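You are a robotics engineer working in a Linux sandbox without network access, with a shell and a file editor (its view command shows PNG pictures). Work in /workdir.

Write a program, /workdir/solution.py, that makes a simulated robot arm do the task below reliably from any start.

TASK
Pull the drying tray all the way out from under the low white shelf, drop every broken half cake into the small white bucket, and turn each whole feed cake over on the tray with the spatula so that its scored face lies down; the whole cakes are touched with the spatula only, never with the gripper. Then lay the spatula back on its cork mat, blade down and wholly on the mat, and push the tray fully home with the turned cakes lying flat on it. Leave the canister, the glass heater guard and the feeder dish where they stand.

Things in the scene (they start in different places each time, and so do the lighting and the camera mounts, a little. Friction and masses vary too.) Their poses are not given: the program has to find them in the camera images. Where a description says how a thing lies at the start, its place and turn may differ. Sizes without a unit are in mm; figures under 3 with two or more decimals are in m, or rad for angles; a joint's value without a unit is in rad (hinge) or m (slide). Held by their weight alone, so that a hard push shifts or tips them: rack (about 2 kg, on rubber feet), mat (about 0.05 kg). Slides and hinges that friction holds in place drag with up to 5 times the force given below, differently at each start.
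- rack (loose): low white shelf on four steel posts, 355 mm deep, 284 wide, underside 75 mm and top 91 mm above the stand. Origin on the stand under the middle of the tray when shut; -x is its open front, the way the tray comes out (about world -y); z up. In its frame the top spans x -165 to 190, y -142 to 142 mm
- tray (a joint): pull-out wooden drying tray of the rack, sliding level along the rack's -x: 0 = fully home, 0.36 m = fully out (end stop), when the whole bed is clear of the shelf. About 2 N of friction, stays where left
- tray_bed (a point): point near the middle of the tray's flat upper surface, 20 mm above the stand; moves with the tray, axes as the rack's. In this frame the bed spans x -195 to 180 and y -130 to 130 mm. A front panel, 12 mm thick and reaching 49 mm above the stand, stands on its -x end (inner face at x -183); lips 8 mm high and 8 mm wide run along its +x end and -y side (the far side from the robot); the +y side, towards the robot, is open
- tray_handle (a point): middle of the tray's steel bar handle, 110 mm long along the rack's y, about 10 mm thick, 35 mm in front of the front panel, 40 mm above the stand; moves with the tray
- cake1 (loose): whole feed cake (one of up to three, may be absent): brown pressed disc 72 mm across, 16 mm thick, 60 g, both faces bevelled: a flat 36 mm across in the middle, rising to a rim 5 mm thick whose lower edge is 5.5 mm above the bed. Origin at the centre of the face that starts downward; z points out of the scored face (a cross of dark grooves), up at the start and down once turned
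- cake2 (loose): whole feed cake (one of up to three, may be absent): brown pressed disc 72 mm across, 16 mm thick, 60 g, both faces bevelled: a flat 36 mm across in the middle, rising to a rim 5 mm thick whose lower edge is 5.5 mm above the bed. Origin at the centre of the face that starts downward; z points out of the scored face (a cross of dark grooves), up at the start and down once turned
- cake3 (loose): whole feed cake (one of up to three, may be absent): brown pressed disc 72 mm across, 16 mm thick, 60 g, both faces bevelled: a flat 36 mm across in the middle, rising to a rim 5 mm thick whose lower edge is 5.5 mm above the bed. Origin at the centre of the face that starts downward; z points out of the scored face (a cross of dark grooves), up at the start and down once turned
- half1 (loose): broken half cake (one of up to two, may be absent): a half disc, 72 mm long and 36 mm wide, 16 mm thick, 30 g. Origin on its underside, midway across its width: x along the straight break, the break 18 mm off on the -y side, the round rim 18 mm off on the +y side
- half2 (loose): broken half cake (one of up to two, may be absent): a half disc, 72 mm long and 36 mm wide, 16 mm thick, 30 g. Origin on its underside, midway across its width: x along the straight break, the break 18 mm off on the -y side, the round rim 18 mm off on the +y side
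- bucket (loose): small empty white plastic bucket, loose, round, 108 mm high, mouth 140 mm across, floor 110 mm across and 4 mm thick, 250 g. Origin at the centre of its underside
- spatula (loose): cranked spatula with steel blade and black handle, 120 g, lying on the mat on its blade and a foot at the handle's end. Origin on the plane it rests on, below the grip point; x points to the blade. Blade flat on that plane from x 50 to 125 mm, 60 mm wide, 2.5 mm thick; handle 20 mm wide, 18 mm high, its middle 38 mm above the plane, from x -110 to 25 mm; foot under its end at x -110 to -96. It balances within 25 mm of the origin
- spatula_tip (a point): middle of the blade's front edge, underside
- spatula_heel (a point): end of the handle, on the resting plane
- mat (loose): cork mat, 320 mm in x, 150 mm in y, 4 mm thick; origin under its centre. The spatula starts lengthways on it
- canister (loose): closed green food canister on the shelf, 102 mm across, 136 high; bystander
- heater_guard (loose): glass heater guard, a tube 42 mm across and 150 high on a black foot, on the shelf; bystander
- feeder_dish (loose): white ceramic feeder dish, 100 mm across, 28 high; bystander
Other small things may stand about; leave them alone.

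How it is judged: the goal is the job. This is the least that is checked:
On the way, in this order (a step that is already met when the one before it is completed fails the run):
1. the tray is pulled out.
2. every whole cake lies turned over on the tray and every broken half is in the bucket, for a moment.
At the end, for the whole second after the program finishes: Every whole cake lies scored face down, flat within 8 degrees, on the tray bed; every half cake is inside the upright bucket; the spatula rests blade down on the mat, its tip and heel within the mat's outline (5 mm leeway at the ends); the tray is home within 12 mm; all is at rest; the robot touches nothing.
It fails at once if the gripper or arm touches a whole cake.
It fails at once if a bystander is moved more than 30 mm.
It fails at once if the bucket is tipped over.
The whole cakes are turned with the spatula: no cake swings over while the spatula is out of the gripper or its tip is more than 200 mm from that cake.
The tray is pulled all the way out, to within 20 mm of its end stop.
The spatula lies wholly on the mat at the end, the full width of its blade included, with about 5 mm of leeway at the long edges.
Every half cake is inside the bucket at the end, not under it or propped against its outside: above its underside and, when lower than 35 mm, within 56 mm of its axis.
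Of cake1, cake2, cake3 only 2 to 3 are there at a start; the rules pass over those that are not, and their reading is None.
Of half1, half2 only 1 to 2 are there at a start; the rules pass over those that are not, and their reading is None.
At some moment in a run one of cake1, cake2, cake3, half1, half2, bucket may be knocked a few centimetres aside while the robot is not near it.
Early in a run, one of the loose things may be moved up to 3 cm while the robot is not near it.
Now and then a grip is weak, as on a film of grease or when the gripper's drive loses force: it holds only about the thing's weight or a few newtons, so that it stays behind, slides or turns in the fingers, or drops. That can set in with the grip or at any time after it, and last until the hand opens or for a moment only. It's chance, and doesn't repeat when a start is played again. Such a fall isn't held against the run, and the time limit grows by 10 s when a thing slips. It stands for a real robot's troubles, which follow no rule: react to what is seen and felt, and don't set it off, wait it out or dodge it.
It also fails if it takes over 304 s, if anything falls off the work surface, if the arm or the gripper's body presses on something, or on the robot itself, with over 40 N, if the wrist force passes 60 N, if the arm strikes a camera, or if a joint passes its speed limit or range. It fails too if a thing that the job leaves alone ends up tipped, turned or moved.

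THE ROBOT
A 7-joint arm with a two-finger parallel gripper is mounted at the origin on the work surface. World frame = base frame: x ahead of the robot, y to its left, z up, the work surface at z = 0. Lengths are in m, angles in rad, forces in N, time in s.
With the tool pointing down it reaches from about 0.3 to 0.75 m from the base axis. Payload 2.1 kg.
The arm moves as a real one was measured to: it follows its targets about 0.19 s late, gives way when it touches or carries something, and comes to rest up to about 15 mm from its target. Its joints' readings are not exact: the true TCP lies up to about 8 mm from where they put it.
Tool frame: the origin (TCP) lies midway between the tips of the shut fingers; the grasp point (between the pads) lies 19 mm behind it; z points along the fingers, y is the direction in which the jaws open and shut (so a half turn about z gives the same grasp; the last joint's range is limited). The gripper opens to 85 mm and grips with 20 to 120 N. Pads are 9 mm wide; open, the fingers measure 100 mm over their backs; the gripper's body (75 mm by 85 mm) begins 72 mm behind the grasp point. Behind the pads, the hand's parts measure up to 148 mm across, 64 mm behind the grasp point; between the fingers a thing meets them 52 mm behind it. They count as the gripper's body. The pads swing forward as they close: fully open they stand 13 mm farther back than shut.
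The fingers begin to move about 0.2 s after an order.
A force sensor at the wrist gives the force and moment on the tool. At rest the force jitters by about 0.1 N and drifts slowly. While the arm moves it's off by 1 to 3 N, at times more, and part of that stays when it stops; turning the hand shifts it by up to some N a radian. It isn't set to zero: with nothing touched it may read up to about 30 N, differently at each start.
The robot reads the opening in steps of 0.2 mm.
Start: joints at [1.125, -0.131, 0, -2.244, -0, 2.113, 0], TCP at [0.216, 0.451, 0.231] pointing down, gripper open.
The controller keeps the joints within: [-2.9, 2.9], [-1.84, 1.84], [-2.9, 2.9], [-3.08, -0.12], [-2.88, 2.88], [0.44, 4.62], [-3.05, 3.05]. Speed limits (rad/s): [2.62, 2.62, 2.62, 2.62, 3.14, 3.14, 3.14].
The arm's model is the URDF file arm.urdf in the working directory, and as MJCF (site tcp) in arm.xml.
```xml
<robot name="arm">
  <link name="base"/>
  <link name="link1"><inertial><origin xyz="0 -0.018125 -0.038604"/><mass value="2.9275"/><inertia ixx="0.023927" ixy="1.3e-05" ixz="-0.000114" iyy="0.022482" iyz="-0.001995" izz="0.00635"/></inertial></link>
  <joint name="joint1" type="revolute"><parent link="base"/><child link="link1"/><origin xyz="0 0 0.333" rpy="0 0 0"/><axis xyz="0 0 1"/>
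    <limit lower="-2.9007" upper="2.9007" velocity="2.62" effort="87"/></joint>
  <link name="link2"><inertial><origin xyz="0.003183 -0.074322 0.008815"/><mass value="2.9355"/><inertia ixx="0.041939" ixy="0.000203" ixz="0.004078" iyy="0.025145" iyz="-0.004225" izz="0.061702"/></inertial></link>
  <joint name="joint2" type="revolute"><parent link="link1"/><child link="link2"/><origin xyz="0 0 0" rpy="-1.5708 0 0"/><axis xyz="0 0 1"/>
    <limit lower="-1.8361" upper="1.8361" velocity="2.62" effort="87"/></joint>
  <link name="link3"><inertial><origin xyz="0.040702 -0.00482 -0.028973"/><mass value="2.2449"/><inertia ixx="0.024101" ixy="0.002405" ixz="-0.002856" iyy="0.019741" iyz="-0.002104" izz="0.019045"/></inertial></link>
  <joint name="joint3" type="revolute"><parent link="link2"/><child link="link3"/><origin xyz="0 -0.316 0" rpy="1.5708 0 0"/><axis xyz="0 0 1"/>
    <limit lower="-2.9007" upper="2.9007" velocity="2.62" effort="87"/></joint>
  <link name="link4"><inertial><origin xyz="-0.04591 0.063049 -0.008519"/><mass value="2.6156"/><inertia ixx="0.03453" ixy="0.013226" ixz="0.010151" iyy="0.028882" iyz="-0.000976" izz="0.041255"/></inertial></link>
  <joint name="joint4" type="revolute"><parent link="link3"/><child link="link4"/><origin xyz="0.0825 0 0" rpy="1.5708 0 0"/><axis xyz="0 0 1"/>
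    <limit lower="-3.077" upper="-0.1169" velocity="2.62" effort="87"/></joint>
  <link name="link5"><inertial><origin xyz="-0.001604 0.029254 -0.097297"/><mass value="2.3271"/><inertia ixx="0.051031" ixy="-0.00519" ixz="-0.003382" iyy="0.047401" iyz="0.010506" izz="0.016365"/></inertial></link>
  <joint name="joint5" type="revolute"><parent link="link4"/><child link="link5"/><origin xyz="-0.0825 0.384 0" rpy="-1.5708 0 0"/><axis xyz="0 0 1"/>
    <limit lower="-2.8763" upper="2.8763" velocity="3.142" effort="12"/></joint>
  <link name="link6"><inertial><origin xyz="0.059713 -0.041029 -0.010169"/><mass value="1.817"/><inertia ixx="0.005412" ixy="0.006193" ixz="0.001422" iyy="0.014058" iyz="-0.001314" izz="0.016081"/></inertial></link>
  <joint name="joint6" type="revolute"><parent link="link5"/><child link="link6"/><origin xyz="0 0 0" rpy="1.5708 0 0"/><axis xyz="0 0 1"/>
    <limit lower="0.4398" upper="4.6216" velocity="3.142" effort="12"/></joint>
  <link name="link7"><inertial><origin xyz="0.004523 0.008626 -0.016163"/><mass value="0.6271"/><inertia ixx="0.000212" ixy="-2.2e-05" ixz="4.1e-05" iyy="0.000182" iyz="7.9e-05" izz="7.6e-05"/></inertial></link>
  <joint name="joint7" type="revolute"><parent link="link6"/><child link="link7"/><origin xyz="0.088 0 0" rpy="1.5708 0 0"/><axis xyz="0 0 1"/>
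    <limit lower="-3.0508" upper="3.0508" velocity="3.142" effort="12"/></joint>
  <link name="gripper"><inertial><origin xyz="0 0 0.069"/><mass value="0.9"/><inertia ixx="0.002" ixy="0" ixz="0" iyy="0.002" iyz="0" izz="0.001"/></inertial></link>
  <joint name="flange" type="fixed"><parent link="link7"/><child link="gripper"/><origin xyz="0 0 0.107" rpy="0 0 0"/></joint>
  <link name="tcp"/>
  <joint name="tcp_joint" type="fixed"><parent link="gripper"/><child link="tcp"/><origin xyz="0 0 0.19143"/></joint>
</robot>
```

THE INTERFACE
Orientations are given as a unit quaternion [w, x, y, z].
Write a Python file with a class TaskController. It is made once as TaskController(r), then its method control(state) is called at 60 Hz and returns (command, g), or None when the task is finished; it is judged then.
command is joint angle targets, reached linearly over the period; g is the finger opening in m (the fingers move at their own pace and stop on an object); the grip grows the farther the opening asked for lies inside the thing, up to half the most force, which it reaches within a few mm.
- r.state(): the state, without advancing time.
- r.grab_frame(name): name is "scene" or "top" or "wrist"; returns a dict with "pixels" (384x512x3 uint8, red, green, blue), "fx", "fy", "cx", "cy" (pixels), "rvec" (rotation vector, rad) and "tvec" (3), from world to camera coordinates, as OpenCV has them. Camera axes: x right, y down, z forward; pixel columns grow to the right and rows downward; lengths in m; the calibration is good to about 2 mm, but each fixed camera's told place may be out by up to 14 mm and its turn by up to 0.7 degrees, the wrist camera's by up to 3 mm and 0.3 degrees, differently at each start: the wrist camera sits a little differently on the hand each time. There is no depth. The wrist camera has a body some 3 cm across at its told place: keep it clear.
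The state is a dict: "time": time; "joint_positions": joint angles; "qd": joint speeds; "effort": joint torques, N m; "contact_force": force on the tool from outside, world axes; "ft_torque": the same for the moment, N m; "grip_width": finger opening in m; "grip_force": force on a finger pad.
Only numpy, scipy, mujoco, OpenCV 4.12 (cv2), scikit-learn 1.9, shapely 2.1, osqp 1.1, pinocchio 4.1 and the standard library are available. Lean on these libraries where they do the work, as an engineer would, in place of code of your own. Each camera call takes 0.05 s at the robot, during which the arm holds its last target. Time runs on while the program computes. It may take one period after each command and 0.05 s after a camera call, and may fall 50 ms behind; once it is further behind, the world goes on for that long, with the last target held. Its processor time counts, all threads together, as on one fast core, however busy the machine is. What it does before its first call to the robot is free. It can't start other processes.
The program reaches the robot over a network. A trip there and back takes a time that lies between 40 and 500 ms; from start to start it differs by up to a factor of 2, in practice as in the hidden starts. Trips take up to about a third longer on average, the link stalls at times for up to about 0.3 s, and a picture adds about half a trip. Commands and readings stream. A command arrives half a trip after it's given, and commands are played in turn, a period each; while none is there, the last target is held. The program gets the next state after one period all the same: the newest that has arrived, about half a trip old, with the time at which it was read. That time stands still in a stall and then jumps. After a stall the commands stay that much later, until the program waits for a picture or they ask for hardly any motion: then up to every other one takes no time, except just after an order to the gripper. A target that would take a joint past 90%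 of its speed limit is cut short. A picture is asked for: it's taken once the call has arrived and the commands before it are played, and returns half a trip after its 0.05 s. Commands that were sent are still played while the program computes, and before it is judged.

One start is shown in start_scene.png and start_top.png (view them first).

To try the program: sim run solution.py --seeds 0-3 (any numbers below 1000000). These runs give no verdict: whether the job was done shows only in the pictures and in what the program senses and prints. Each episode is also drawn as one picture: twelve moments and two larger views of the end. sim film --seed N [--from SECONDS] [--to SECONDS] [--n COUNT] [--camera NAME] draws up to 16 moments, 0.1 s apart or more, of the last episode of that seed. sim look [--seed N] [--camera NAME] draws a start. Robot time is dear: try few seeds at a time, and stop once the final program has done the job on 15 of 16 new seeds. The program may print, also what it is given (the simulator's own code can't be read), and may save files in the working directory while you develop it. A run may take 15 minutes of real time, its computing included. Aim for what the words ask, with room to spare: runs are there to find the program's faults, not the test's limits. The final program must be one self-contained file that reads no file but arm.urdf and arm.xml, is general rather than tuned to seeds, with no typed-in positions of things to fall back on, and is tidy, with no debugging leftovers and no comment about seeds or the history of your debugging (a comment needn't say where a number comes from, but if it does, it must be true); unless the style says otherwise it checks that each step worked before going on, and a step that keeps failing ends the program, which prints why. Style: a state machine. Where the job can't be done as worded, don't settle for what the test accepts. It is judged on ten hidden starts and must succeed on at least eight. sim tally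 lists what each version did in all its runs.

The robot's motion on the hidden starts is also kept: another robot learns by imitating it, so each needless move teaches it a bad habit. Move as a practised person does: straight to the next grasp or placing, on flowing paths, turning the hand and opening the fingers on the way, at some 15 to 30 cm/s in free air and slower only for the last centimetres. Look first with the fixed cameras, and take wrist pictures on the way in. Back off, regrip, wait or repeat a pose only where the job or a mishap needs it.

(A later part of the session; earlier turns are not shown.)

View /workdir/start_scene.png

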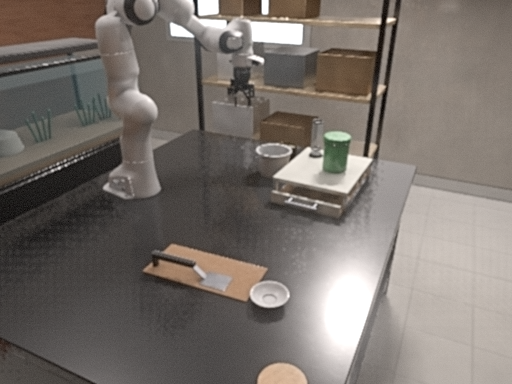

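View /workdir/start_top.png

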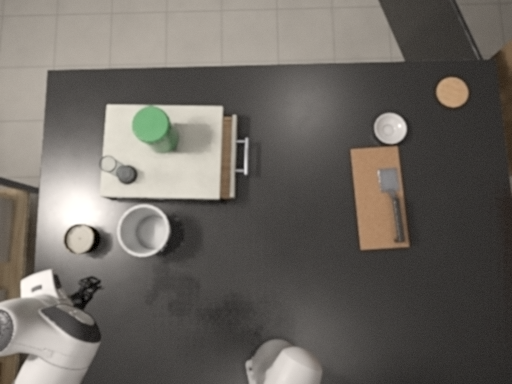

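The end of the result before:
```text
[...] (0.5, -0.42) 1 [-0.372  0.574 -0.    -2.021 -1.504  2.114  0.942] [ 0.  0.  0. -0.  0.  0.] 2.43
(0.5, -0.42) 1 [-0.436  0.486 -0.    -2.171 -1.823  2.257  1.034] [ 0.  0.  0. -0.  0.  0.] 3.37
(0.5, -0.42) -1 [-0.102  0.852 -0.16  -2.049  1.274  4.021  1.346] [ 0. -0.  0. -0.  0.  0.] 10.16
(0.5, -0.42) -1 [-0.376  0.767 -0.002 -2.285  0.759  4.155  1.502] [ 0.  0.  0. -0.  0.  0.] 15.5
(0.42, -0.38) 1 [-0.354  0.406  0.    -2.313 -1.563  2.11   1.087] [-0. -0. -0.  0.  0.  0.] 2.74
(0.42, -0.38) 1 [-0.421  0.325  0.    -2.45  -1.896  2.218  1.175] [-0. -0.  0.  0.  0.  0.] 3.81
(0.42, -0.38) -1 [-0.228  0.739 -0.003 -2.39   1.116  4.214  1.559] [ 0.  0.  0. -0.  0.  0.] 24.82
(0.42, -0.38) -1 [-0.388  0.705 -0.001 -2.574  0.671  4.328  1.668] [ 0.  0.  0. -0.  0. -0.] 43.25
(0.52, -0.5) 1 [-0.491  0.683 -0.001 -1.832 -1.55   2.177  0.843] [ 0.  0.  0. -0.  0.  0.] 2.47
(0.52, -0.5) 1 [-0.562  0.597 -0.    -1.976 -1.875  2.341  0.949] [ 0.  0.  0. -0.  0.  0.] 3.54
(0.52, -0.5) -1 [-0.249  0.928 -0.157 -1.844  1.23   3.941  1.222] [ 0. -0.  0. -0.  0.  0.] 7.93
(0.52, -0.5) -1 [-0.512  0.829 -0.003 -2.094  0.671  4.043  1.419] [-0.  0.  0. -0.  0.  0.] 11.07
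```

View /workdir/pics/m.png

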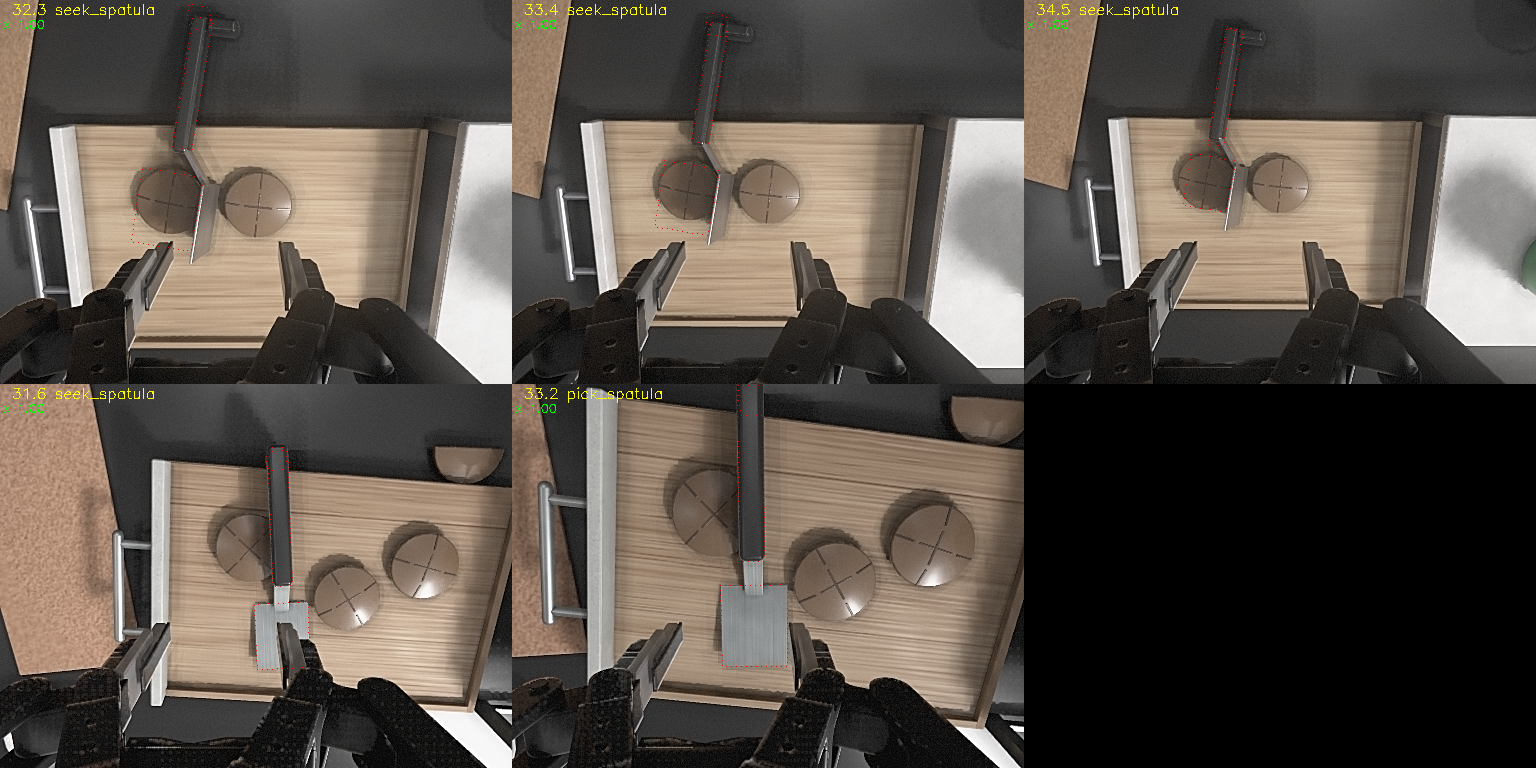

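```bash
cd /workdir && wc -l solution.py && sed -n 1,620p solution.py
```

```bash
cd /workdir && sed -n 620,1300p solution.py
```

```text
1314 solution.py
"""Turn the feed cakes on the drying tray.

The job is a state machine (TaskController). Each state is a generator that yields once per control
period and returns the next state:

    locate -> grip_handle -> pull_tray -> (survey -> pick_half -> drop_half)*
           -> pick_spatula -> inspect -> (flip -> inspect)* -> lay_spatula
           -> grip_handle -> push_tray

The other states put mishaps right. The top camera gives rough places, and a wrist picture on the way
in gives each place in the arm's own coordinates. A cake is turned by sliding the blade's tip under
its near rim and swinging it over its far rim.

A pose is (x, y, z, yaw), optionally followed by pitch and roll; a positive pitch dips the x axis.
"""
import itertools
from collections import Counter, deque
from dataclasses import dataclass
from functools import cached_property

import cv2
import mujoco
import numpy as np
from scipy.optimize import least_squares, linear_sum_assignment
from scipy.spatial.distance import cdist

cv2.setNumThreads(1)
DT = 1 / 60
UP = np.array([0.0, 0.0, 1.0])


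# ---------------------------------------------------------------- geometry

def attitude(yaw, pitch=0.0, roll=0.0):
    cy, sy, cp, sp, cr, sr = np.cos(yaw), np.sin(yaw), np.cos(pitch), np.sin(pitch), np.cos(roll), np.sin(roll)
    return np.array([[cy * cp, cy * sp * sr - sy * cr, cy * sp * cr + sy * sr],
                     [sy * cp, sy * sp * sr + cy * cr, sy * sp * cr - cy * sr],
                     [-sp, cp * sr, cp * cr]])


def place(pose, points):
    """Points of a body, in the world."""
    return np.asarray(points) @ attitude(*pose[3:]).T + pose[:3]


def local(pose, points):
    """World points, in a body's frame."""
    return (np.asarray(points) - pose[:3]) @ attitude(*pose[3:])


def shifted(pose, offset):
    """A pose moved by an offset given in its own frame."""
    return np.r_[place(pose, offset), pose[3:]]


def raised(pose, height):
    return np.r_[pose[:3] + height * UP, pose[3:]]


def wrap(angle, around=0.0, period=2 * np.pi):
    return (angle - around + period / 2) % period - period / 2 + around


def box(x, y, z):
    return np.array(list(itertools.product(x, y, z)), float)


def ring(radius, z, count=32):
    a = np.linspace(0, 2 * np.pi, count, endpoint=False)
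    return np.c_[radius * np.cos(a), radius * np.sin(a), np.full(count, z)]


def inset(points, area):
    """How far each point lies inside a rectangle ((x0, y0), (x1, y1)); negative outside."""
    xy = np.asarray(points)[..., :2]
    return np.minimum(xy - area[0], area[1] - xy).min(-1)


def gap(points, centres, radius):
    """Least level distance from the points to discs round the centres."""
    if not len(centres):
        return np.inf
    return cdist(np.asarray(points)[:, :2], np.asarray(centres)[:, :2]).min() - radius


# Shapes in their own frames, as the corners of convex solids. The tray's frame is the rack's,
# moved along with the tray.
SHELF = box((-0.165, 0.190), (-0.142, 0.142), (0.075, 0.091))
PANEL = box((-0.195, -0.183), (-0.130, 0.130), (0.010, 0.049))
BAR = np.array([(-0.230 + x, y, 0.040 + z) for x, z, _ in ring(0.005, 0, 12) for y in (-0.057, 0.057)])
POSTS = [box((-0.225, -0.197), (y - 0.004, y + 0.004), (0.0399, 0.040)) for y in (-0.046, 0.046)]
TRAY_FRONT = [PANEL, BAR, *POSTS]
BED = np.vstack([box((-0.183, 0.180), (-0.130, 0.130), [0.020]),
                 [(0.180, 0.130, 0.028), (0.180, -0.130, 0.028), (-0.183, -0.130, 0.028)]])
CAKE = np.vstack([ring(0.018, 0), ring(0.036, 0.0055), ring(0.036, 0.0105), ring(0.018, 0.016)])
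HALF = CAKE[CAKE[:, 1] > -1e-6] - [0, 0.018, 0]
BUCKET_RIM = ring(0.075, 0.106)
MAT = box((-0.160, 0.160), (-0.075, 0.075), (0.0039, 0.004))
HANDLE = box((-0.110, 0.025), (-0.0095, 0.0095), (0.032, 0.044))
BLADE = box((0.050, 0.125), (-0.030, 0.030), (0.001, 0.0025))
FOOT = box((-0.110, -0.096), (-0.0095, 0.0095), (0.0, 0.029))
SPATULA = [HANDLE, BLADE]
SPATULA_SOLE = np.array([(0.125, -0.03, 0), (0.125, 0.03, 0), (0.05, -0.03, 0), (0.05, 0.03, 0), (-0.11, 0, 0)])

WORKSPACE = (0.4, 0, 0), (0.4, 0.7)  # middle and half-size of what the arm can reach
BED_AREA = np.array([(-0.183, -0.122), (0.172, 0.130)])  # inside the panel and the lips
TRAY_AREA = np.array([(-0.195, -0.130), (0.180, 0.130)])
SHELF_AREA = np.array([(-0.165, -0.142), (0.190, 0.142)])
MAT_AREA = np.array([(-0.160, -0.075), (0.160, 0.075)])
BED_HEIGHT, SHELF_HEIGHT, MAT_HEIGHT = 0.020, 0.091, 0.004
BAR_X, TRAVEL = -0.230, 0.360
BAR_GRIP = np.array([BAR_X, 0.012, 0.032])  # where the TCP goes; high enough to pass over the feeder dish
CAKE_RADIUS = 0.036
TIP = np.array([0.125, 0, 0])
GRIP_POINT = np.array([-0.008, 0, 0.023])  # where the TCP goes, in the spatula's frame
GRIP_AXIS = np.array([-0.008, 0, 0.038])  # what the spatula turns about if it slips


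def hand_solids(opening):
    """What the wrist camera sees of the hand, in the hand's frame."""
    pad = opening / 2 - 0.002
    finger = np.vstack([box((-0.008, 0.008), (pad, pad + 0.012), [0.0]),
                        box((-0.012, 0.012), (pad, pad + 0.018), [0.064])])
    links = np.vstack([box((-0.014, 0.014), (pad, pad + 0.036), [0.064]),
                       box((-0.020, 0.020), (0.004, pad / 2 + 0.064), [0.105])])
    body = box((-0.020, 0.030), (-0.050, 0.050), (0.098, 0.105))
    return [finger, finger * [1, -1, 1], links, links * [1, -1, 1], body]


# ---------------------------------------------------------------- seeing

class View:
    """One picture with its calibration."""

    def __init__(self, frame):
        self.rgb = frame["pixels"].astype(np.float32)
        self.rotation = cv2.Rodrigues(np.asarray(frame["rvec"], float))[0]
        self.eye = -self.rotation.T @ np.asarray(frame["tvec"], float)
        self.focal = np.array([frame["fx"], frame["fy"]])
        self.centre = np.array([frame["cx"], frame["cy"]])
        self.free = np.ones(self.rgb.shape[:2], np.float32)

    @cached_property
    def whiteness(self):
        return np.log(self.rgb.min(2) + 20)

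    @cached_property
    def warmth(self):
        """High on cork, wood and cake, near zero on anything grey, whatever the light."""
        return (self.rgb[..., 0] - self.rgb[..., 2]) / (self.rgb.sum(2) / 3 + 20)

    @cached_property
    def colour(self):
        """Brightness, warmth and hue, scaled so that a like step in any of them is a like edge."""
        mix = np.array([[0.3, 0.4, 0.3], [1, 0, -1], [2.5, -5, 2.5]])
        return cv2.transform(np.log(cv2.GaussianBlur(self.rgb, (0, 0), 0.6) + 20), mix)

    @cached_property
    def thin_lines(self):
        return cv2.morphologyEx(self.colour[..., 0].copy(), cv2.MORPH_BLACKHAT, np.ones((7, 7)))

    def project(self, points):
        p = (points - self.eye) @ self.rotation.T
        return p[..., :2] / p[..., 2:] * self.focal + self.centre

    def ground(self, pixels, z):
        """Where the rays of pixels meet the level plane at height z."""
        xy = (np.asarray(pixels, float) - self.centre) / self.focal
        rays = np.concatenate([xy, np.ones_like(xy[..., :1])], -1) @ self.rotation
        return self.eye + rays * (z - self.eye[2]) / rays[..., 2:]

    def cover(self, solids, pose):
        """Mask of the pixels that convex solids cover."""
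        mask = np.zeros(self.free.shape, np.uint8)
        for solid in solids:
            cv2.fillConvexPoly(mask, cv2.convexHull(self.project(place(pose, solid)).astype(np.int32)), 1)
        return mask

    def hide(self, solids, pose):
        """Mark the pixels that these solids cover as telling nothing."""
        self.free[cv2.dilate(self.cover(solids, pose), np.ones((3, 3))) > 0] = 0

    def sample(self, image, pixels):
        """Image values at a 2-D array of pixel positions; NaN where nothing can be seen."""
        pixels = pixels.astype(np.float32)
        values = cv2.remap(image, pixels, None, cv2.INTER_LINEAR)
        values[cv2.remap(self.free, pixels, None, cv2.INTER_LINEAR) < 0.99] = np.nan
        return values

    def share_seen(self, points):
        return np.isfinite(self.sample(self.free, self.project(points)[None])).mean()

    def outline(self, solids, pose, step):
        """Points along the silhouettes of convex solids (body frame), and their outward image normals."""
        points, normals = [], []
        for solid in solids:
            uv = self.project(place(pose, solid))
            hull = cv2.convexHull(uv.astype(np.float32), returnPoints=False).ravel()
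            ends = np.r_[hull, hull[0]]
            along = np.diff(uv[ends], axis=0)
            lengths = np.linalg.norm(along, axis=1)
            run = np.r_[0, np.cumsum(lengths)]
            at = np.arange(step / 2, run[-1], step)
            side = np.searchsorted(run, at) - 1
            share = ((at - run[side]) / lengths[side])[:, None]
            points.append(solid[ends[side]] * (1 - share) + solid[ends[side + 1]] * share)
            normals.append(along[side, ::-1] * [1, -1] / lengths[side, None])
        return np.vstack(points), np.vstack(normals)

    @staticmethod
    def edge(inside, outside):
        """Step across an outline: signed in a plain image, of either sign in a colour image."""
        return inside - outside if inside.ndim == 2 else np.linalg.norm(inside - outside, axis=2)

    def search(self, image, solids, pose, reach, turns, contrast, pixels):
        """Best (score, pose) of the solids on a grid of level shifts and turns (degrees) round `pose`."""
        cell = pixels * np.linalg.norm(pose[:3] - self.eye) / self.focal[0]
        steps = [np.arange(-int(r / cell), int(r / cell) + 1) * cell for r in np.broadcast_to(reach, 2)]
        shifts = box(*steps, [0.0]) @ attitude(pose[3]).T
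        tie_break = 0.01 * np.linalg.norm(shifts, axis=1) / (np.max(reach) + cell)
        best = (-np.inf, pose)
        for angle in np.radians(turns):
            turned = np.r_[pose[:3], pose[3] + angle, pose[4:]]
            points, normals = self.outline(solids, turned, 3 * pixels)
            uv = self.project(place(turned, points) + shifts[:, None])
            step = self.edge(self.sample(image, uv - pixels * normals), self.sample(image, uv + pixels * normals))
            score = np.nan_to_num(np.clip(step / contrast, -1, 1)).mean(1) - tie_break
            if score.max() > best[0]:
                best = (score.max(), np.r_[turned[:3] + shifts[score.argmax()], turned[3:]])
        return best

    def fit(self, image, solids, pose, doubt, contrast, reaches=(7, 3)):
        """Fit the solids' outlines to edges in `image`, given the doubt in each value of `pose`.

        Returns the pose and the share of the visible outline that lies on an edge.
        """
        prior = pose = np.array(pose, float)
        for reach in reaches:
            points, normals = self.outline(solids, pose, 4)
            uv = self.project(place(pose, points))
            offsets = np.arange(-reach - 1, reach + 1.01, 0.5)
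            profile = self.sample(image, uv[:, None] + offsets[:, None] * normals[:, None])
            step = self.edge(profile[:, :-4], profile[:, 4:])
            seen = np.isfinite(step).all(1)
            step, offsets = np.nan_to_num(step), offsets[2:-2]
            peak = (step * np.exp(-0.5 * (offsets / reach) ** 2)).argmax(1)
            height = step[np.arange(len(peak)), peak]
            good = seen & (height > contrast)
            if good.sum() < 10:
                return prior, 0.0
            weight = np.clip(step - height[:, None] / 2, 0, None) * (abs(offsets - offsets[peak, None]) < 1.6)
            points, normals, weight = points[good], normals[good], weight[good]
            found = uv[good] + normals * (weight @ offsets / weight.sum(1))[:, None]

            def misfit(p):
                across = ((self.project(place(p, points)) - found) * normals).sum(1)
                return np.r_[np.sign(across) * np.sqrt(np.log1p(across ** 2)), (p - prior) / doubt]

            result = least_squares(misfit, pose, x_scale=doubt, method="lm", xtol=1e-5, ftol=1e-3)
            pose = result.x
        return pose, (abs(result.fun[:len(points)]) < 1.1).sum() / seen.sum()


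def blobs(mask, least):
    """Pixel positions of each connected region of at least `least` pixels, largest first."""
    _, labels, stats, _ = cv2.connectedComponentsWithStats(mask.astype(np.uint8))
    order = 1 + np.argsort(-stats[1:, cv2.CC_STAT_AREA])
    return [np.argwhere(labels == k)[:, ::-1] for k in order if stats[k, cv2.CC_STAT_AREA] >= least]


def rectangle(points, z):
    """Pose (x lengthways), length and width of the least rectangle round level points."""
    centre, size, angle = cv2.minAreaRect(points[:, :2].astype(np.float32))
    return np.r_[centre, z, wrap(np.radians(angle + 90 * (size[1] > size[0])), 0, np.pi)], max(size), min(size)


def half_shaped(points, z):
    """The pose of a half cake, lying or standing, whose outline these points could fill; else None."""
    pose, length, width = rectangle(points, z)
    return pose if 0.058 < length < 0.088 and 0.012 < width < 0.052 else None


def find_rack(view):
    """Rack pose from above: the best white rectangle of the shelf's size anywhere within the arm's reach."""
    _, pose = view.search(view.whiteness, [SHELF], np.r_[WORKSPACE[0], np.pi / 2], WORKSPACE[1][::-1],
                          np.arange(-15, 16, 5), 0.5, 5)
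    pose, share = view.fit(view.whiteness, [SHELF], pose, [0.02, 0.02, 1e-4, 0.1], 0.1, (7, 4, 3))
    return pose if share > 0.45 else None


def find_mat(view):
    """Mat pose from above: the cork-coloured patch of the right size."""
    for least_warmth in (0.2, 0.28, 0.14):
        cork = cv2.morphologyEx((view.warmth > least_warmth).astype(np.uint8), cv2.MORPH_OPEN, np.ones((3, 3)))
        for blob in blobs(cork, 1500):
            pose, length, width = rectangle(view.ground(blob, MAT_HEIGHT), 0)
            if abs(length - 0.32) < 0.03 and abs(width - 0.15) < 0.025:
                return pose
    return None


def find_spatula(view, mat):
    """Spatula pose from above, lying either way round on the mat."""
    turns = [end + skew for end in (0, 180) for skew in range(-18, 19, 3)]
    score, pose = view.search(-view.warmth, SPATULA, shifted(mat, MAT_HEIGHT * UP), (0.07, 0.06), turns, 0.3, 1.5)
    return pose if score > 0.25 else None


def find_bucket(view):
    """Bucket pose from above: the best white circle of its size anywhere within the arm's reach."""
    score, pose = view.search(view.whiteness, [BUCKET_RIM], np.r_[WORKSPACE[0], 0], WORKSPACE[1], [0], 0.6, 2)
    return pose if score > 0.55 else None


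def see_tray_front(view, tray):
    _, pose = view.search(view.whiteness, TRAY_FRONT, tray, 0.065, [-3, 0, 3], 0.4, 4)
    pose, share = view.fit(view.whiteness, TRAY_FRONT, pose, [0.01, 0.01, 0.002, 0.03], 0.15)
    return pose if share > 0.5 else None


def see_rack(view, tray):
    """Rack pose from a wrist picture of a tray that is nearly home: the shelf's edge shows against the bed."""
    _, pose = view.search(-view.warmth, [SHELF], shifted(tray, [0.025, 0, 0]), (0.035, 0), [0], 0.15, 3)
< truncated 75 characters >1e-3], 0.05)
    return shifted(tray, [local(tray, pose[:3])[0], 0, 0]) if share > 0.25 else None


def see_bucket(view, bucket):
    _, pose = view.search(view.whiteness, [BUCKET_RIM], bucket, 0.08, [0], 0.4, 6)
    pose, share = view.fit(view.whiteness, [BUCKET_RIM], pose, [0.01, 0.01, 1e-4, 1e-3], 0.15)
    return pose if share > 0.4 else None


def cake_in_bucket(view, bucket):
    """Area of cake, in m2, that shows inside the bucket's rim."""
    pixels = (view.cover([BUCKET_RIM], bucket) * view.free * (view.warmth > 0.17)).sum()
    return pixels * (view.eye[2] / view.focal[0]) ** 2


def see_mat(view, mat):
    _, pose = view.search(view.warmth, [MAT], mat, 0.05, [-4, 0, 4], 0.2, 5)
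    pose, share = view.fit(view.warmth, [MAT], pose, [0.01, 0.01, 1e-4, 0.03], 0.08)
    return pose if share > 0.5 else None


def see_spatula(view, guess, reach=0.065):
    """Pose of the spatula standing level near `guess`, or None."""
    _, pose = view.search(view.colour, SPATULA, guess[:4], reach, np.arange(-9, 10, 3), 0.4, 4)
    pose, share = view.fit(view.colour, SPATULA, pose, [0.01, 0.01, 0.002, 0.05], 0.15, (7, 4, 3))
    return np.r_[pose, 0, 0] if share > 0.6 else None


def see_fallen_spatula(view, spot, reach, turns):
    """Pose of the spatula lying any way up near `spot`, a pose on the surface under its grip point; or None."""
    best, best_share = None, 0.55
    for roll, height in ((0, 0.038), (1.35, 0.014), (-1.35, 0.014), (np.pi, 0.010)):
        solids = [solid - GRIP_AXIS for solid in (SPATULA + [FOOT] if abs(roll) == 1.35 else SPATULA)]
        _, pose = view.search(view.colour, solids, np.r_[raised(spot[:4], height), 0, roll], reach, turns, 0.4, 4)
        pose, share = view.fit(view.colour, solids, pose, [0.01, 0.01, 0.01, 0.05, 0.08, 0.1], 0.15, (9, 6, 4, 3))
        if share > best_share:
            best, best_share = shifted(pose, -GRIP_AXIS), share
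    return best


def see_slip(view, hand):
    """How the held spatula has slid (m) and turned (rad) in the fingers; None if it has not."""
    def handle_pose(slide, pitch):
        return shifted(np.r_[place(hand, GRIP_AXIS - GRIP_POINT), hand[3], hand[4] + pitch], [slide, 0, 0])

    handle = [HANDLE - GRIP_AXIS]
    pose, share = view.fit(view.colour, handle, handle_pose(0, 0), [0.003, 0.003, 1e-4, 0.02, 0.1], 0.15, (9, 3, 2))
    if share > 0.65 and abs(pose[4] - hand[4]) < 0.09 and abs(local(hand, pose[:3])[0]) < 0.007:
        return None
    slips = itertools.product(np.arange(-0.02, 0.07, 0.01), np.arange(-1.2, 1.21, 0.1))
    return max(slips, key=lambda slip: view.search(view.colour, handle, handle_pose(*slip), 0, [0], 0.4, 4)[0])


@dataclass(eq=False)
class Cake:
    position: np.ndarray
    turned: bool | None  # None until a picture shows which face is up


class BedMap:
    """The tray bed as seen from straight above: where it is dark, and its edges by direction."""

    CELL, BORDER, DIRECTIONS = 0.002, 20, 12

    def __init__(self, view, tray):
        self.view, self.tray = view, tray
        pad = self.BORDER * self.CELL
        xs, ys = (np.arange(low + 0.012 - pad, high - 0.012 + pad, self.CELL / 2) for low, high in BED_AREA.T)
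        grid = np.stack(np.meshgrid(xs, ys, [BED_HEIGHT + 0.008], indexing="ij"), -1)[:, :, 0]
        image = view.sample(view.colour, view.project(place(tray, grid)))
        grid = grid[::2, ::2]
        self.inner = (slice(self.BORDER, -self.BORDER),) * 2
        self.cells = place(tray, grid[self.inner] - 0.008 * UP)

        gx, gy = (cv2.Sobel(image, -1, *order, scale=0.25) for order in ((0, 1), (1, 0)))
        xx, xy, yy = (cv2.transform(a * b, np.ones((1, 3))) for a, b in ((gx, gx), (gx, gy), (gy, gy)))
        self.seen = cv2.erode(np.isfinite(xx).astype(np.float32), np.ones((3, 3)))[::2, ::2]
        xx, xy, yy = np.nan_to_num([xx, xy, yy])
        self.edges = []
        for angle in np.arange(self.DIRECTIONS) * np.pi / self.DIRECTIONS:
            c, s = np.float32([np.cos(2 * angle), np.sin(2 * angle)])
            aligned = c * (xx - yy) + 2 * s * xy - 0.6 * (xx + yy)
            strength = np.clip(np.sqrt(np.maximum(aligned, 0)) / 0.09 - 0.2, 0, 1)
            self.edges.append(cv2.dilate(strength, np.ones((3, 3)))[::2, ::2] * self.seen)

        on_bed = (self.seen > 0) & (inset(grid, BED_AREA) > 0.004)
        light = image[::2, ::2, 0]
        light = cv2.blur(np.where(on_bed, light, np.percentile(light[on_bed], 60) if on_bed.any() else 0), (3, 3))
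        wood = cv2.morphologyEx(cv2.blur(light, (9, 9)), cv2.MORPH_CLOSE, np.ones((49, 49)))
        self.dark = ((wood - light > 0.14) & on_bed).astype(np.float32)

    def mean(self, layers, points, unseen):
        """Mean of the layers, each read at its own point round every cell; `unseen` weighs hidden points."""
        rows, columns = self.cells.shape[:2]
        total, seen = np.zeros((2, rows, columns), np.float32)
        for (i, j), layer in zip(np.round(points[:, :2] / self.CELL).astype(int) + self.BORDER, layers):
            total += layer[i:i + rows, j:j + columns]
            seen += self.seen[i:i + rows, j:j + columns]
        return total / ((1 - unseen) * seen + unseen * len(points))

    def match(self, points, normals):
        """Score, for each cell, of an outline given as points with the headings of their normals."""
        directions = np.round(normals / np.pi * self.DIRECTIONS).astype(int) % self.DIRECTIONS
        return self.mean([self.edges[k] for k in directions], points, 0.3)

    def darkness(self, points):
        return self.mean(itertools.repeat(self.dark), points, 0.05)

    def away_from(self, positions, distance):
        clear = np.ones(self.cells.shape[:2], bool)
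        for position in positions:
            clear &= np.linalg.norm(self.cells[..., :2] - position[:2], axis=2) > distance
        return clear

    def peaks(self, score, least, spacing):
        """Yield the cell indices of the best scores that keep their distance."""
        while score.max() > least:
            index = np.unravel_index(score.argmax(), score.shape)
            yield index
            score = score * self.away_from([self.cells[index]], spacing)

    def groove_depth(self, position):
        """How much darker than the face round it the fainter line of the best cross on a cake is."""
        radii = np.r_[0.003:0.016:0.002, 0.021:0.032:0.002]
        spokes = np.array([ring(r, np.interp(r, (0.018, 0.036), (0.016, 0.0105)), 120) for r in radii])
        centres = position + box(*[np.arange(-0.003, 0.0031, 0.001)] * 2, [0])
        pixels = self.view.project(spokes + centres[:, None, None]).reshape(-1, 120, 2)
        dip = np.clip(self.view.sample(self.view.thin_lines, pixels), 0, 0.3).reshape(len(centres), -1, 60)
        lines = np.nansum(dip, 1) / (np.isfinite(dip).sum(1) + 2)
        return np.minimum(lines[:, :30], lines[:, 30:]).max() - np.median(lines)

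    def cakes(self):
        face = np.vstack([ring(0.029, 0, 20), ring(0.018, 0, 12)])
        score = self.match(ring(0.0355, 0, 48), np.linspace(0, 2 * np.pi, 48, endpoint=False))
        cakes = []
        for index in self.peaks(score * (self.darkness(face) > 0.55), 0.62, 0.055):
            pose, share = self.view.fit(self.view.colour, [CAKE], np.r_[self.cells[index], 0],
                                        [0.003, 0.003, 1e-4, 1e-3], 0.08, (3, 2))
            if share > 0.5 and self.view.share_seen(pose[:3] + face + 0.014 * UP) > 0.55:
                cakes.append(Cake(pose[:3], bool(self.groove_depth(pose[:3]) < 0.06)))
        return cakes

    def halves(self, cakes):
        arc, flat = np.linspace(0.15, np.pi - 0.15, 14), np.linspace(-0.031, 0.031, 10)
        points = np.r_[np.c_[0.0355 * np.cos(arc), 0.0355 * np.sin(arc) - 0.018, 0 * arc], box(flat, [-0.0185], [0])]
        normals = np.r_[arc, np.full(len(flat), np.pi / 2)]
        yaws = np.linspace(0, 2 * np.pi, 36, endpoint=False)
        scores = np.array([self.match(points @ attitude(yaw).T, normals + yaw) for yaw in yaws])
        likely = (self.darkness(ring(0.011, 0, 12)) > 0.6) & self.away_from([c.position for c in cakes], 0.040)
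        halves = []
        for index in self.peaks(scores.max(0) * likely, 0.72, 0.035):
            start = np.r_[self.cells[index], self.tray[3] + yaws[scores[:, index[0], index[1]].argmax()]]
            pose, share = self.view.fit(self.view.colour, [HALF], start, [0.003, 0.003, 1e-4, 0.1], 0.08, (4, 2))
            other_side = box((-0.012, -0.004, 0.004, 0.012), (-0.038, -0.043, -0.048), [0]) @ attitude(pose[3]).T
            other_side = np.clip(other_side @ attitude(self.tray[3]), -0.04, 0.04)
            beside_cake = gap([place(pose, [0, -0.043, 0])], [c.position for c in cakes], CAKE_RADIUS) < 0.01
            in_sight = self.view.share_seen(place(pose, HALF)) > 0.7
            if share > 0.65 and in_sight and (beside_cake or self.darkness(other_side)[index] < 0.6):
                halves.append(pose)
        return halves

    def patches(self, cakes=()):
        """World points of each dark patch that is no whole cake and may be a half."""
        dark = self.dark[self.inner] * self.away_from([c.position for c in cakes], 0.042)
        dark = cv2.morphologyEx(dark, cv2.MORPH_OPEN, np.ones((6, 6)))
        return [self.cells[blob[:, 1], blob[:, 0]] for blob in blobs(dark, 170) if len(blob) < 900]


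# ---------------------------------------------------------------- moving

class Arm:
    """Kinematics, and the targets that make the compliant arm follow a wanted joint path."""

    # The arm's response: springs and dampers at the joints and at the flange, and the joints'
    # dry friction with its offset.
    STIFFNESS = np.diag([40.0, 30, 50, 25, 35, 25, 10]), np.array([400.0] * 3 + [15] * 3)
    DAMPING = np.diag([4.0, 6, 5, 5, 3, 2, 1]), np.array([37.0] * 3 + [2] * 3)
    FRICTION = np.array([0.65, 1.15, 0.3, 0.88, 1.17, 0.62, 0.38])
    BIAS = np.array([-0.06, -0.6, 0.05, 0.06, 0.08, -0.05, 0.0])

    def __init__(self):
        self.model = mujoco.MjModel.from_xml_path("arm.xml")
        self.data = mujoco.MjData(self.model)
        self.low, self.high = (self.model.jnt_range + [0.02, -0.02]).T
        self.sliding = np.zeros(7)

    def frame(self, q):
        """TCP position and the hand's attitude: the tool frame turned so that z points up the hand."""
        self.data.qpos[:] = q
        mujoco.mj_kinematics(self.model, self.data)
        mujoco.mj_comPos(self.model, self.data)
        return self.data.site_xpos[0].copy(), self.data.site_xmat[0].reshape(3, 3) * [1, -1, -1]

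    def pose(self, q):
        p, r = self.frame(q)
        return np.r_[p, np.arctan2(r[1, 0], r[0, 0]), -np.arcsin(r[2, 0]), np.arctan2(r[2, 1], r[2, 2])]

    def jacobian(self, point):
        j = np.zeros((6, 7))
        mujoco.mj_jac(self.model, self.data, j[:3], j[3:], point, self.model.nbody - 1)
        return j

    def solve(self, pose, q, iterations=3):
        """Joint angles for a hand pose, starting from q.

        The elbow stays upright, except where swinging it keeps the last joint off its limit.
        """
        wanted = attitude(*pose[3:])
        for _ in range(iterations):
            p, r = self.frame(q)
            excess = q[6] - np.clip(q[6], -2.85, 2.85)
            posture = np.zeros((2, 7))
            posture[0, 2], posture[1, 6] = 0.005, 0.3 * abs(excess)
            j = np.vstack([self.jacobian(p), posture])
            error = np.r_[pose[:3] - p, cv2.Rodrigues(wanted @ r.T)[0].ravel(),
                          -posture[0, 2] * q[2], -posture[1, 6] * excess / 2]
            q = np.clip(q + np.linalg.solve(j.T @ j + 1e-4 * np.eye(7), j.T @ error), self.low, self.high)
        return q

    def reaches(self, pose):
        """Whether the wrist lies well within the arm's stretch at a hand pose."""
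        wrist = place(pose, 0.298 * UP)
        return np.hypot(np.hypot(*wrist[:2]) - 0.088 * np.cos(pose[4]),
                        wrist[2] + 0.088 * np.sin(pose[4]) - 0.333) < 0.70

    def target(self, q, speed, acceleration, push):
        """The target that supplies the torques for this motion and for the force `push` at the TCP."""
        tcp, _ = self.frame(q)
        j = self.jacobian(self.data.xpos[-1])
        stiffness, damping = (joint + j.T * flange @ j for joint, flange in (self.STIFFNESS, self.DAMPING))
        inertial = np.zeros(7)
        mujoco.mj_crb(self.model, self.data)
        mujoco.mj_mulM(self.model, self.data, inertial, acceleration)
        self.sliding += 0.3 * (np.tanh(speed / 0.005) - self.sliding)
        torque = damping @ speed + inertial + self.FRICTION * self.sliding + self.BIAS + push @ self.jacobian(tcp)[:3]
        return np.clip(q + np.linalg.solve(stiffness, torque), self.low, self.high)


class Motion:
    """Hand motion along straight legs, smoothed so that consecutive legs flow into each other."""

    WINDOW = np.hanning(30)[1:-1] / np.hanning(30).sum()
    FREE_SPEED, SPIN = 0.28, 1.3

    def __init__(self, q):
        self.arm = Arm()
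        self.q, self.speed = np.array(q, float), np.zeros(7)
        self.goal = self.arm.pose(self.q)
        self.recent = deque([self.goal] * len(self.WINDOW), len(self.WINDOW))
        self.push, self.smooth_push = np.zeros(3), np.zeros(3)

    def step(self):
        """The joint targets for the next period."""
        self.recent.append(self.goal)
        q = self.arm.solve(self.WINDOW @ np.array(self.recent), self.q)
        speed = (q - self.q) / DT
        acceleration = (speed - self.speed) / DT
        self.q, self.speed = q, speed
        self.smooth_push += 0.15 * (self.push - self.smooth_push)
        return self.arm.target(q, speed, acceleration, self.smooth_push)

    def go(self, pose, speed=FREE_SPEED):
        start, change = self.goal, pose - self.goal
        count = int(max(np.linalg.norm(change[:3]) / speed, np.linalg.norm(change[3:]) / self.SPIN) / DT) + 1
        for i in range(1, count + 1):
            self.goal = start + change * i / count
            yield

    def stop(self):
        while np.ptp(self.recent, axis=0).max() > 1e-9:
            yield

    def arrive(self, pose, speed=FREE_SPEED):
        yield from self.go(pose, speed)
        yield from self.stop()

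    def lower(self, pose, height):
        """Fly to `height` above a pose and sink onto it."""
        yield from self.go(raised(pose, height))
        yield from self.go(pose, 0.09)

    def rise(self, height):
        yield from self.go(raised(self.goal, height), 0.2)


def hand(position, yaw, pitch=0.0, roll=0.0):
    """A hand pose, with the yaw in the turn that the last joint can reach."""
    return np.r_[position, wrap(yaw, np.arctan2(position[1], position[0])), pitch, roll]


def blade_at(tip, yaw, pitch):
    """The hand pose that puts the tip of the held spatula at a point."""
    return hand(tip - attitude(yaw, pitch) @ (TIP - GRIP_POINT), yaw, pitch)


def wait(seconds):
```

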